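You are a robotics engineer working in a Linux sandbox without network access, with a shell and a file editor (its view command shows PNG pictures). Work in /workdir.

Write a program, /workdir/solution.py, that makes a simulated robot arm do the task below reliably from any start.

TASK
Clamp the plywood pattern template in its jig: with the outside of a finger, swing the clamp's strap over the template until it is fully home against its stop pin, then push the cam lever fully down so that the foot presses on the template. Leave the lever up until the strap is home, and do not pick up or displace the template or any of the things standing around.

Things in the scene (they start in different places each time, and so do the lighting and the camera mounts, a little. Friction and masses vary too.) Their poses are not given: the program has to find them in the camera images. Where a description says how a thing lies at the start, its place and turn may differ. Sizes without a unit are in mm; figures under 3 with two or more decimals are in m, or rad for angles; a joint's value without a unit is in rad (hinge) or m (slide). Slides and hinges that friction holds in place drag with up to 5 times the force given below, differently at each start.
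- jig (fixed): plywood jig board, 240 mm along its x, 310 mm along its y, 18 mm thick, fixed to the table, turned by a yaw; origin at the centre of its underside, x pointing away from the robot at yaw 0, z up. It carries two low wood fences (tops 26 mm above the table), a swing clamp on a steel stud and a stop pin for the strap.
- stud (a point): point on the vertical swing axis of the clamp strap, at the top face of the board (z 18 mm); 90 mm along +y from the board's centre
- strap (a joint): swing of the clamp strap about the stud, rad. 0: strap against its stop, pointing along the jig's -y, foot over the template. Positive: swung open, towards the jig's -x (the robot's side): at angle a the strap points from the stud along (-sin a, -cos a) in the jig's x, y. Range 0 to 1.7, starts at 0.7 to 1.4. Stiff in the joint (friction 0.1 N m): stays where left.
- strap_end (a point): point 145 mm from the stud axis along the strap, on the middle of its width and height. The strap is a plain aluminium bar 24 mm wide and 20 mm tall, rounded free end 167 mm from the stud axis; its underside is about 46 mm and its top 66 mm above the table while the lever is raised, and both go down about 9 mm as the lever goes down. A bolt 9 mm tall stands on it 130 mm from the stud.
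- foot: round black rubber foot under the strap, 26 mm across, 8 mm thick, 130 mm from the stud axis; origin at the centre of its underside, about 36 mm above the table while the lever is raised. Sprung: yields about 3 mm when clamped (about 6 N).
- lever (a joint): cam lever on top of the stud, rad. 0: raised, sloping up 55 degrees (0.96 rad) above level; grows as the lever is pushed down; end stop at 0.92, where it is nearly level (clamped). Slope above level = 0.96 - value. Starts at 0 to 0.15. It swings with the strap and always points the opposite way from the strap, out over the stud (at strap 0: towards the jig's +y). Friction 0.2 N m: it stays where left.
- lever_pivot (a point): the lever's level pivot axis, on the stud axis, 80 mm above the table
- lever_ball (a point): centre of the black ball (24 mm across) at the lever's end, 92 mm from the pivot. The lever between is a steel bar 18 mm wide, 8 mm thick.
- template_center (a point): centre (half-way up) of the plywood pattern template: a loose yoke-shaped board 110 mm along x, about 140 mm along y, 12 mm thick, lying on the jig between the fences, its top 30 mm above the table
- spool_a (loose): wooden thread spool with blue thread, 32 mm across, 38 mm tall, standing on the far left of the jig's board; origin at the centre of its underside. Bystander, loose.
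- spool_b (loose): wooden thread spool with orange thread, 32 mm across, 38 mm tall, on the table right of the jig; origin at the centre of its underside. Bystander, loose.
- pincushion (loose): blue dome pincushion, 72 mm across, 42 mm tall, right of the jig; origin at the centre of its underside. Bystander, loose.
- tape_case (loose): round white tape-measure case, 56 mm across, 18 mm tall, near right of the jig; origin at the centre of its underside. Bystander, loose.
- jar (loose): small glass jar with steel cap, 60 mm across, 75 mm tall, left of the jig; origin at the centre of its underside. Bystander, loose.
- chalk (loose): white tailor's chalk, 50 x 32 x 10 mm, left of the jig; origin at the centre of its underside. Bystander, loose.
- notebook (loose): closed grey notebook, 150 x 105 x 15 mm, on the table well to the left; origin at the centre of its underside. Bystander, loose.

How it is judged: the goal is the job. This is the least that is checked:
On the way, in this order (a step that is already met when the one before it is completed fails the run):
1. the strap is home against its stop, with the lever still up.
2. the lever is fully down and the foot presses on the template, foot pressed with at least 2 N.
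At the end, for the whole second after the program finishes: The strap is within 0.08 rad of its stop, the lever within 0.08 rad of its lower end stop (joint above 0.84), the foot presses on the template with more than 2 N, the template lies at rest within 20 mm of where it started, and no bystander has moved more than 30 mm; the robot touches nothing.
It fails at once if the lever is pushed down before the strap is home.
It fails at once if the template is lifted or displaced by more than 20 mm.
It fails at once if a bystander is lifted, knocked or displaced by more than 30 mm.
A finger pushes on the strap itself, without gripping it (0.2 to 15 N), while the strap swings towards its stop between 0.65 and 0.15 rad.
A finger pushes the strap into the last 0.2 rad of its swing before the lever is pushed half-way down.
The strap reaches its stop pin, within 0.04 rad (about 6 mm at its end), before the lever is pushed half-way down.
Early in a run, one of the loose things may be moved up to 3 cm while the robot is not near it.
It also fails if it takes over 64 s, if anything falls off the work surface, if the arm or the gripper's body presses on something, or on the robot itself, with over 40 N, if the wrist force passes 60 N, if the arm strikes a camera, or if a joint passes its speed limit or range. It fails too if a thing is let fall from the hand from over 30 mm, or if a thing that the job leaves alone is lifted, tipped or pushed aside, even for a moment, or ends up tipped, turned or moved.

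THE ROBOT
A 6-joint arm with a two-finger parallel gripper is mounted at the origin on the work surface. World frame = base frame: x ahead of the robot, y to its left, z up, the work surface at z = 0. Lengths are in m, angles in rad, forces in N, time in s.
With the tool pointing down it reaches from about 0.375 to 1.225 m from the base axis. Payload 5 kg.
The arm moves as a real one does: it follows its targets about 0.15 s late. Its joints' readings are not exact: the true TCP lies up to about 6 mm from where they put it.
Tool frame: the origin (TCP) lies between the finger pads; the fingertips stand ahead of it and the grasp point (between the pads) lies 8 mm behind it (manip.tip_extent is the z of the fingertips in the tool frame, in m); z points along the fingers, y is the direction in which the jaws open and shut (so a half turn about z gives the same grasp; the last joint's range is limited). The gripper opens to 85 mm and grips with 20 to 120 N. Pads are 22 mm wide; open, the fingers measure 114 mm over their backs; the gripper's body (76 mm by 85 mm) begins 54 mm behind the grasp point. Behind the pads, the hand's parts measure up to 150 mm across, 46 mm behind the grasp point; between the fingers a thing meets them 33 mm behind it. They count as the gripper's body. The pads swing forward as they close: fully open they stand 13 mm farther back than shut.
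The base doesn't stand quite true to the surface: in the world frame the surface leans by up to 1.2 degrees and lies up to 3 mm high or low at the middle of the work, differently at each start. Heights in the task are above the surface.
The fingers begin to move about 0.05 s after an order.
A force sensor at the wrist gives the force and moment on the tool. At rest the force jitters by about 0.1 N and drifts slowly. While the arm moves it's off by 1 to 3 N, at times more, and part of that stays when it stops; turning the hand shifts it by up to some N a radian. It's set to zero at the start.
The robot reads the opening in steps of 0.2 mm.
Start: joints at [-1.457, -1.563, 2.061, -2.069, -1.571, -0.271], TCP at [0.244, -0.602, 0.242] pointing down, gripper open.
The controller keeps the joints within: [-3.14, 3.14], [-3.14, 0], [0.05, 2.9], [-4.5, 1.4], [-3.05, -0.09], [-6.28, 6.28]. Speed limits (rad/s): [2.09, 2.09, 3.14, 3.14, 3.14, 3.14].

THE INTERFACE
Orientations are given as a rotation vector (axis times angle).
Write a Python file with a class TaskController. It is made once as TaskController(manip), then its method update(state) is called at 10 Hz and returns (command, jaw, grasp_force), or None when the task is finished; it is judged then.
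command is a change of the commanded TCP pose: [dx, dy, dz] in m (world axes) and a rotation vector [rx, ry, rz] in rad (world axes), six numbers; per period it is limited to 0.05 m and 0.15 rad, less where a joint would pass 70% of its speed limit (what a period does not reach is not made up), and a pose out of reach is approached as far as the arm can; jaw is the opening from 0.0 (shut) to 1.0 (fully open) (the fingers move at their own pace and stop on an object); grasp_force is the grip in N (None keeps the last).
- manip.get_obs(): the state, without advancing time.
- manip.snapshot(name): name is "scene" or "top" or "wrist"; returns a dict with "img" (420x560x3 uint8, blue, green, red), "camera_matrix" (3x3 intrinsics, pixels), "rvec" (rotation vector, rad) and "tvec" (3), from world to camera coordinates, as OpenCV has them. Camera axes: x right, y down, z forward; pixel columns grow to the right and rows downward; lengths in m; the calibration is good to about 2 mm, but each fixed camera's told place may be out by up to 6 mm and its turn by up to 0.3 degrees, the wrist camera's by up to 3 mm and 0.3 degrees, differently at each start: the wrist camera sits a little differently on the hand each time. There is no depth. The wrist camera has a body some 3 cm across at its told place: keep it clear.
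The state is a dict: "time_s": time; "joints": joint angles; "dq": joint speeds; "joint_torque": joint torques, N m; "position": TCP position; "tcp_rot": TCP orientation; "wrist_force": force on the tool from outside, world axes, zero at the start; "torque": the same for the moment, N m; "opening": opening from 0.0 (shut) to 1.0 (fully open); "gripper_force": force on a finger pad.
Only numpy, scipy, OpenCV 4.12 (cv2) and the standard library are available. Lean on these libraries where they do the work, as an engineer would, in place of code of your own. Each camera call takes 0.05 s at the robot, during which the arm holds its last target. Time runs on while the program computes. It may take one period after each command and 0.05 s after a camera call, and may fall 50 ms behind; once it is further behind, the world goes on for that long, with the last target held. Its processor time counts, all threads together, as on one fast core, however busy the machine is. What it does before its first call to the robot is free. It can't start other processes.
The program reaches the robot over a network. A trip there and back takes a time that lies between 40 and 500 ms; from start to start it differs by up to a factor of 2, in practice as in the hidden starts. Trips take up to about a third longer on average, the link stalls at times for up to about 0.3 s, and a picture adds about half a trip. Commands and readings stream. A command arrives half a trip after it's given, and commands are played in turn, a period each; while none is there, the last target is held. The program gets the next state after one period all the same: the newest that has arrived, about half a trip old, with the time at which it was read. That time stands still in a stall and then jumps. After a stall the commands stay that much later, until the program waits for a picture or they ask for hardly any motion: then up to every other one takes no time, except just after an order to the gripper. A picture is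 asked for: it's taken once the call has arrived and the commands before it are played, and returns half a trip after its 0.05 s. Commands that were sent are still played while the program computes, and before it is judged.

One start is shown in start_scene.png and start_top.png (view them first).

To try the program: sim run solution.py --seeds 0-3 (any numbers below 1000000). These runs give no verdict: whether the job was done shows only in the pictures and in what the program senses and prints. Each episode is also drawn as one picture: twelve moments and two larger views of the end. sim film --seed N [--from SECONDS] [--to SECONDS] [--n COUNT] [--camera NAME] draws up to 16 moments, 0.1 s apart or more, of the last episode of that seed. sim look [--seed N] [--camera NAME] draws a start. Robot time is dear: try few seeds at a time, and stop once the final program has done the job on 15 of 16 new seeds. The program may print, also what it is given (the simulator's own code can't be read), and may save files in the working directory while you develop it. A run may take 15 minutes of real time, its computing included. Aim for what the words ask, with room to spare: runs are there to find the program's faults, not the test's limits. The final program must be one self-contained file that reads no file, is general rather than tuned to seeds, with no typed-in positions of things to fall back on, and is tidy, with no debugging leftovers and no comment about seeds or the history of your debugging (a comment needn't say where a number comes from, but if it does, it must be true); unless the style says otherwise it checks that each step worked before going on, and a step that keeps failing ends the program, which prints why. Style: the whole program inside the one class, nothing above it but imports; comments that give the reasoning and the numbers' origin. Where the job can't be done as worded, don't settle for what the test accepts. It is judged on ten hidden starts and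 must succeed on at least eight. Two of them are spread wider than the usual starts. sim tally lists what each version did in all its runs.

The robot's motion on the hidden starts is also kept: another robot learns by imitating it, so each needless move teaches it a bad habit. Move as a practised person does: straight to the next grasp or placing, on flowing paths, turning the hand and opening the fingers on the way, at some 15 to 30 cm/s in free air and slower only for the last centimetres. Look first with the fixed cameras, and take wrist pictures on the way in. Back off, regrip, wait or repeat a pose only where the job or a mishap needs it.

View /workdir/start_scene.png

View /workdir/start_top.png

```bash
cd /workdir; ls -la; sim --help; sim run --help; sim look --help; sim film --help; nproc; python3 -c "import cv2,scipy,numpy;print(cv2.__version__,scipy.__version__,numpy.__version__)"
```

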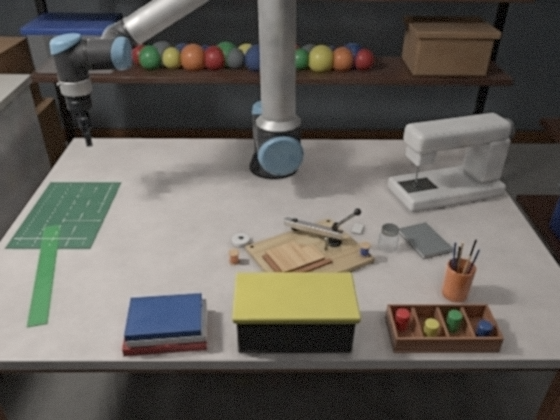

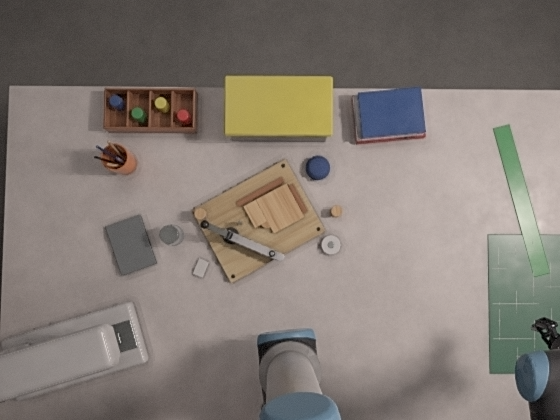

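```text
total 624
drwxr-xr-x  3 agent agent   4096 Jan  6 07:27 .
drwxr-xr-x 23 root  root    4096 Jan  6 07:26 ..
drwxr-xr-x  2 agent agent   4096 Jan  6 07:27 pics
-rw-r--r--  1 agent agent 330583 Jan  1  1970 start_scene.png
-rw-r--r--  1 agent agent 294452 Jan  1  1970 start_top.png
usage: sim [-h] {run,look,film,tally} ...

positional arguments:
  {run,look,film,tally}

options:
  -h, --help            show this help message and exit
usage: sim run [-h] [--seeds SEEDS] [--film] program

positional arguments:
  program

options:
  -h, --help     show this help message and exit
  --seeds SEEDS
  --film
usage: sim look [-h] [--seed SEED] [--camera CAMERA]

options:
  -h, --help       show this help message and exit
  --seed SEED
  --camera CAMERA
usage: sim film [-h] [--seed SEED] [--from START] [--to STOP] [--n N]
                [--camera CAMERA]

options:
  -h, --help       show this help message and exit
  --seed SEED
  --from START
  --to STOP
  --n N
  --camera CAMERA
4
4.12.0 1.16.1 2.3.5
```

```bash
cd /workdir; for s in 0 1 2 3 4 5; do sim look --seed $s --camera top; done; sim look --seed 0 --camera wrist; sim look --seed 0; ls -la pics; sim tally
```

```text
picture: /workdir/pics/look_1.png
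picture: /workdir/pics/look_2.png
picture: /workdir/pics/look_3.png
picture: /workdir/pics/look_4.png
picture: /workdir/pics/look_5.png
picture: /workdir/pics/look_6.png
picture: /workdir/pics/look_7.png
picture: /workdir/pics/look_8.png
total 2380
drwxr-xr-x 2 agent agent   4096 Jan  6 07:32 .
drwxr-xr-x 3 agent agent   4096 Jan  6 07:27 ..
-rw-r--r-- 1 agent agent 298068 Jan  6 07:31 look_1.png
-rw-r--r-- 1 agent agent 297823 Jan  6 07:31 look_2.png
-rw-r--r-- 1 agent agent 296215 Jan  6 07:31 look_3.png
-rw-r--r-- 1 agent agent 297434 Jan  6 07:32 look_4.png
-rw-r--r-- 1 agent agent 294321 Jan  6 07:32 look_5.png
-rw-r--r-- 1 agent agent 295158 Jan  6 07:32 look_6.png
-rw-r--r-- 1 agent agent 312721 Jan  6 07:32 look_7.png
-rw-r--r-- 1 agent agent 322865 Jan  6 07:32 look_8.png
no runs yet
```

```bash
cd /workdir; cat > /tmp/m.py <<E
import cv2,numpy as np
ims=[cv2.resize(cv2.imread(f'pics/look_{i}.png')[130:320,150:390],None,fx=2.6,fy=2.6,interpolation=cv2.INTER_CUBIC) for i in range(1,7)]
cv2.imwrite('/tmp/a.png',np.vstack([np.hstack(ims[:3]),np.hstack(ims[3:])]))
cv2.imwrite('/tmp/b.png',np.hstack([cv2.imread(f'pics/look_{i}.png') for i in (7,8)]))
E
python3 /tmp/m.py
```

View /tmp/a.png

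View /tmp/b.png

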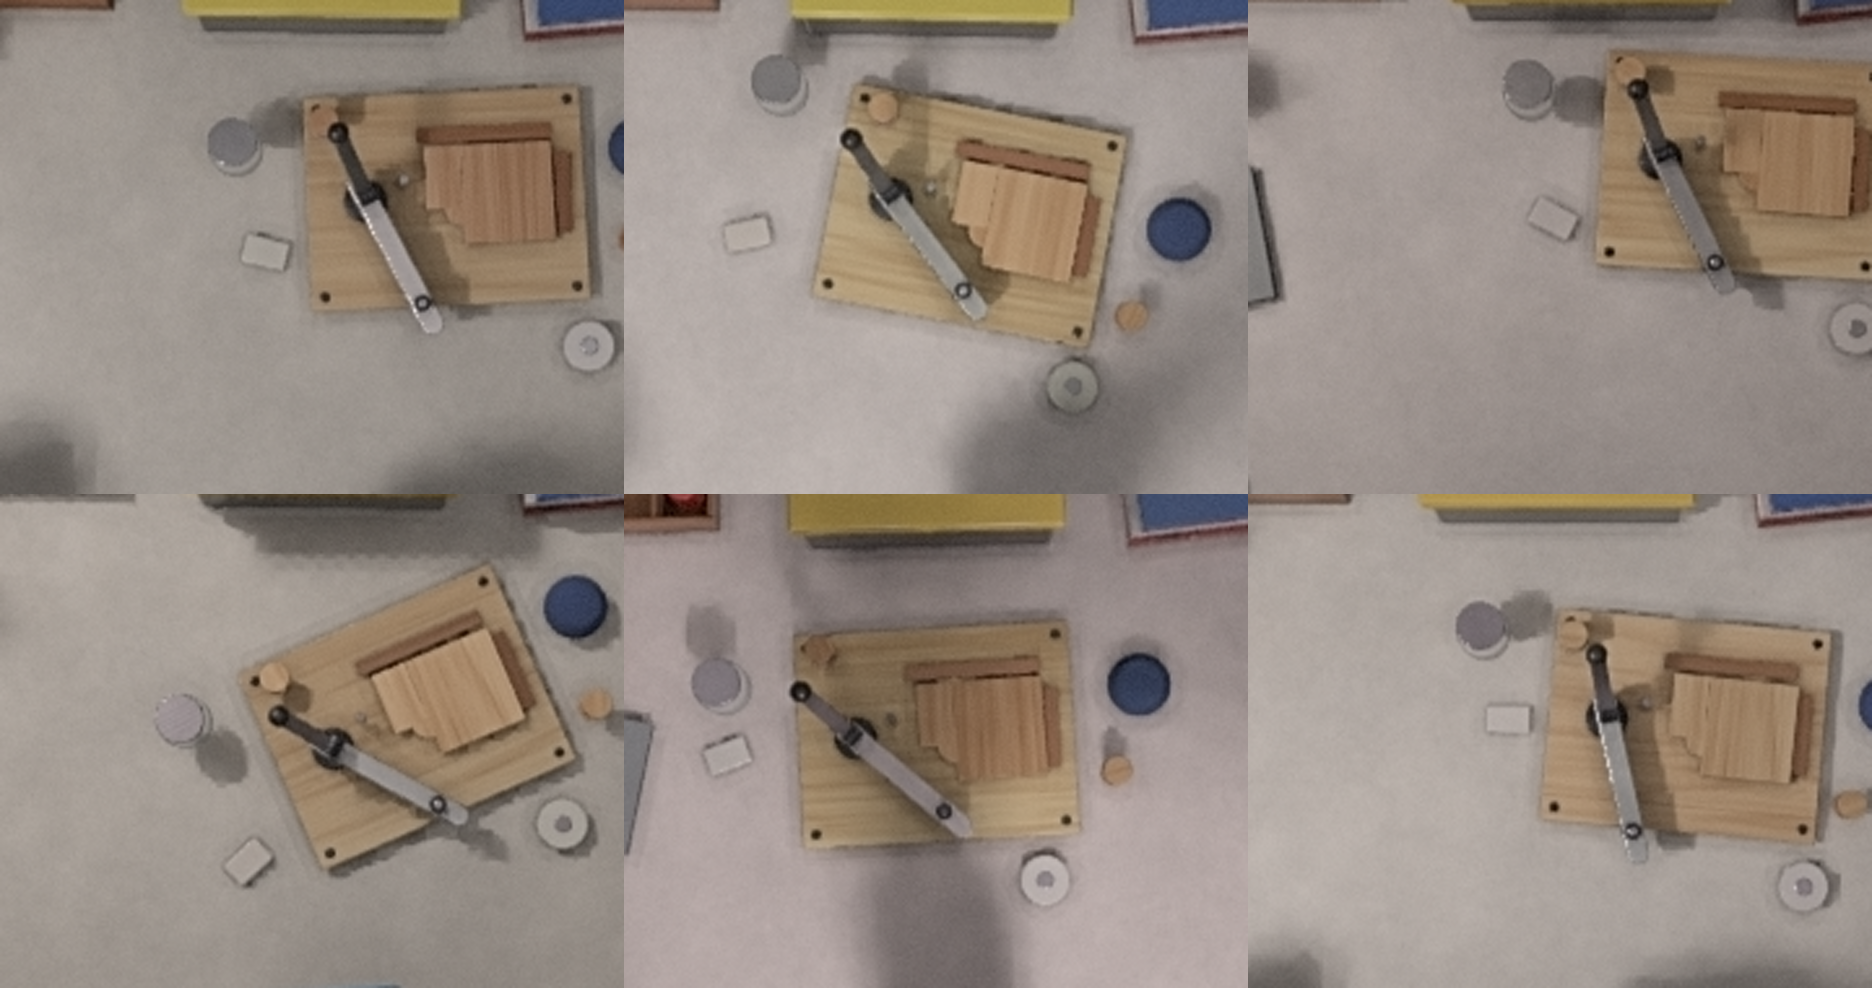

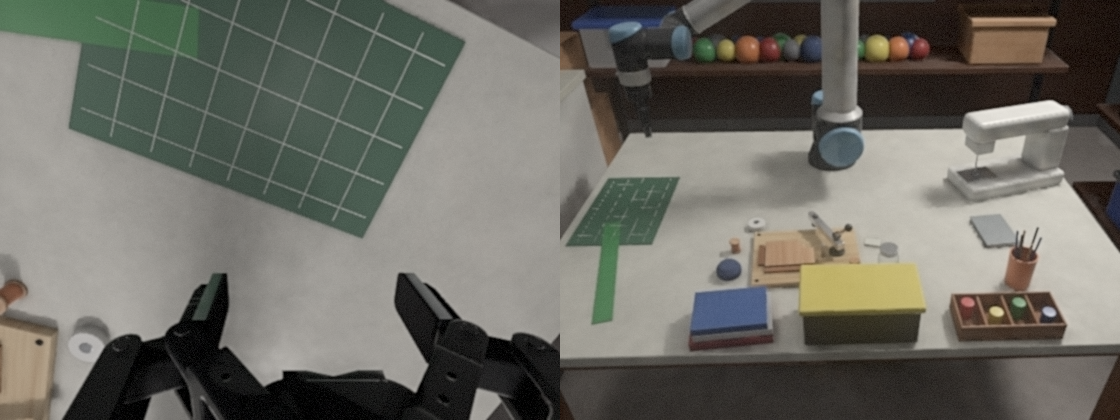

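```bash
cd /workdir; mkdir -p dev data; cat > dev/dump.py <<E
import numpy as np, pickle, time
class TaskController:
    def __init__(s,m):
        s.m=m; s.n=0
        print([a for a in dir(m) if not a.startswith('_')], m.tip_extent)
    def update(s,st):
        print(st)
        d={}
        for n in ('top','scene','wrist'):
            d[n]=s.m.snapshot(n); print(n,s.m.get_obs()['time_s'],{k:v for k,v in d[n].items() if k!='img'})
        d['st']=st
        pickle.dump(d,open('/workdir/data/dump0.pkl','wb'))
        return None
E
time sim run dev/dump.py --seeds 0; ls data
```

```text
seed 0: ran (1.95 s)
  peaks (forces smoothed over 0.04 s; joint_speed as a share of its limit): {'wrist_N': 0.03, 'joint_speed': 0.0}
  printed:
    ['IKError', 'get_obs', 'snapshot', 'tip_extent'] 0.011
    {'time_s': 0.0, 'joints': array([-1.4570208 , -1.56331148,  2.06123981, -2.0687921 , -1.57080047,
           -0.27105427]), 'dq': array([ 0.00064178, -0.00021744, -0.00114887, -0.00059253, -0.00088175,
           -0.00022869]), 'joint_torque': array([-3.72348364e-01, -4.14052783e+01, -4.15500498e+01, -4.14023134e+00,
           -9.37596246e-03,  5.68608284e-03]), 'position': array([ 0.24397473, -0.6024694 ,  0.24232764]), 'tcp_rot': array([ 2.60520644e+00, -1.75560949e+00,  6.38387578e-05]), 'wrist_force': array([0., 0., 0.]), 'torque': array([-5.92447375e-05, -8.33592384e-04,  5.04248702e-04]), 'gripper_force': 0.0, 'opening': 0.9992037470725995}
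    top 0.1583 {'camera_matrix': array([[546.56300548,   0.        , 283.54728798],
           [  0.        , 546.56300548, 225.68930725],
           [  0.        ,   0.        ,   1.        ]]), 'rvec': array([ 2.19160421, -2.16826603,  0.06360043]), 'tvec': array([0.01247257, 0.5390838 , 1.56466216])}
    scene 0.375 {'camera_matrix': array([[524.52332995,   0.        , 280.60900921],
           [  0.        , 524.52332995, 214.5862961 ],
           [  0.        ,   0.        ,   1.        ]]), 'rvec': array([ 1.65425156,  1.60928981, -0.82130207]), 'tvec': array([-0.03572562, -0.20862634,  2.04483997])}
    wrist 0.575 {'camera_matrix': array([[291.22896028,   0.        , 282.16221324],
           [  0.        , 291.22896028, 211.26972481],
           [  0.        ,   0.        ,   1.        ]]), 'rvec': array([-0.58080382,  2.98213258,  0.4974474 ]), 'tvec': array([0.0138889 , 0.57307388, 0.59180197])}
1 run
dump0.pkl

real	0m11.517s
user	0m0.059s
sys	0m0.019s
```

```bash
cd /workdir; cat > /tmp/c.py <<E
import pickle,numpy as np
from scipy.spatial.transform import Rotation as R
np.set_printoptions(precision=4,suppress=True)
d=pickle.load(open('data/dump0.pkl','rb'))
for n in ('top','scene','wrist'):
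    r=R.from_rotvec(d[n]['rvec']).as_matrix(); c=-r.T@d[n]['tvec']; print(n,c); print(r.T)
Rt=R.from_rotvec(d['st']['tcp_rot']).as_matrix(); print(Rt)
print(Rt.T@(c-d['st']['position'])); print(Rt.T@r.T)
E
python3 /tmp/c.py; python3 -c "
import cv2,pickle
d=pickle.load(open('/workdir/data/dump0.pkl','rb'))
cv2.imwrite('/tmp/a.png',cv2.resize(d['scene']['img'][190:300,160:360],None,fx=6,fy=6,interpolation=cv2.INTER_CUBIC))"
```

View /tmp/a.png

```text
top [ 0.428  -0.0011  1.5987]
[[ 0.0111 -0.9975  0.0701]
 [-0.9999 -0.0103  0.0122]
 [-0.0115 -0.0702 -0.9975]]
scene [ 1.797  -0.0494  0.9972]
[[ 0.0371  0.5713 -0.8199]
 [ 0.9991 -0.0061  0.041 ]
 [ 0.0184 -0.8207 -0.5711]]
wrist [ 0.2884 -0.6753  0.3737]
[[-0.9269 -0.355  -0.1219]
 [-0.3753  0.8767  0.3009]
 [ 0.0001  0.3246 -0.9459]]
[[ 0.3754 -0.9269  0.    ]
 [-0.9269 -0.3754 -0.0001]
 [ 0.0001  0.     -1.    ]]
[ 0.0842 -0.0139 -0.1314]
[[-0.0001 -0.9458 -0.3247]
 [ 1.     -0.0001 -0.    ]
 [-0.     -0.3247  0.9458]]
```

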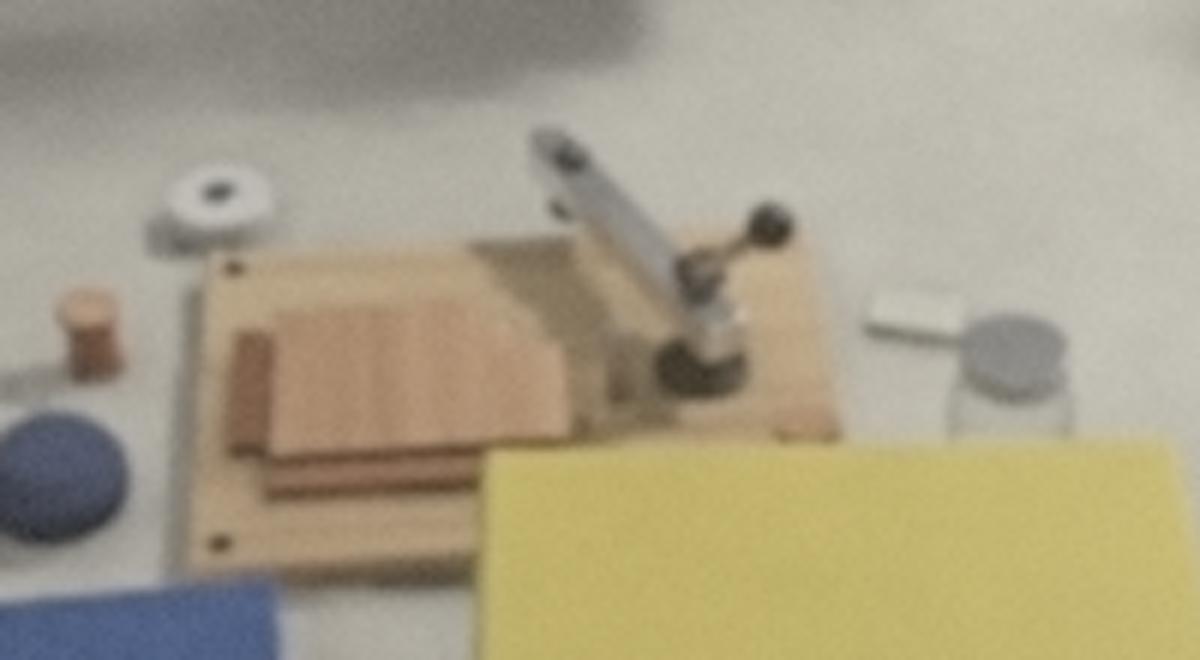

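```bash
cd /workdir; cat > dev/top.py <<'E'
import cv2,numpy as np,pickle,time
from scipy.spatial.transform import Rotation as R
d=pickle.load(open('data/dump0.pkl','rb'))
cam=d['top']
def proj(c,P): return cv2.projectPoints(np.asarray(P,float).reshape(-1,3),c['rvec'],c['tvec'],c['camera_matrix'],None)[0].reshape(-1,2)
def rect(c,img,z,x0,y0,n,m,s):
    src=np.float32([[0,0],[n,0],[n,m],[0,m]])
    H=cv2.getPerspectiveTransform(src,proj(c,[[x0+u*s,y0+v*s,z] for u,v in src]).astype(np.float32))
    return cv2.warpPerspective(img,H,(n,m),flags=cv2.INTER_CUBIC|cv2.WARP_INVERSE_MAP)
out=[]
for f in [f'pics/look_{i}.png' for i in range(1,7)]+['start_top.png']:
    im=cv2.imread(f)
    r=rect(cam,im,.018,.3,-.4,330,400,.002)
    g=cv2.GaussianBlur(r,(0,0),1).astype(np.float32)+1
    w=np.log(g[...,2]/g[...,0]); w2=np.log(g[...,2]/g[...,1])
    print(f,np.median(w),np.median(w2))
    out.append(np.vstack([r,cv2.cvtColor(np.clip((w-np.median(w))*400+30,0,255).astype(np.uint8),8),cv2.cvtColor(np.clip((w2-np.median(w2))*600+60,0,255).astype(np.uint8),8)]))
cv2.imwrite('/tmp/a.png',np.hstack(out))
cv2.imwrite('/tmp/b.png',rect(cam,cam['img'],.018,.45,-.25,800,1000,.0005))
E
python3 dev/top.py
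```

View /tmp/a.png

View /tmp/b.png

```text
pics/look_1.png 0.09325748 0.04811925
pics/look_2.png 0.07847158 0.052490223
pics/look_3.png 0.096849844 0.06500483
pics/look_4.png 0.103989765 0.053744316
pics/look_5.png 0.097298905 0.082238145
pics/look_6.png 0.08810727 0.05158739
start_top.png 0.10873317 0.075035214
```

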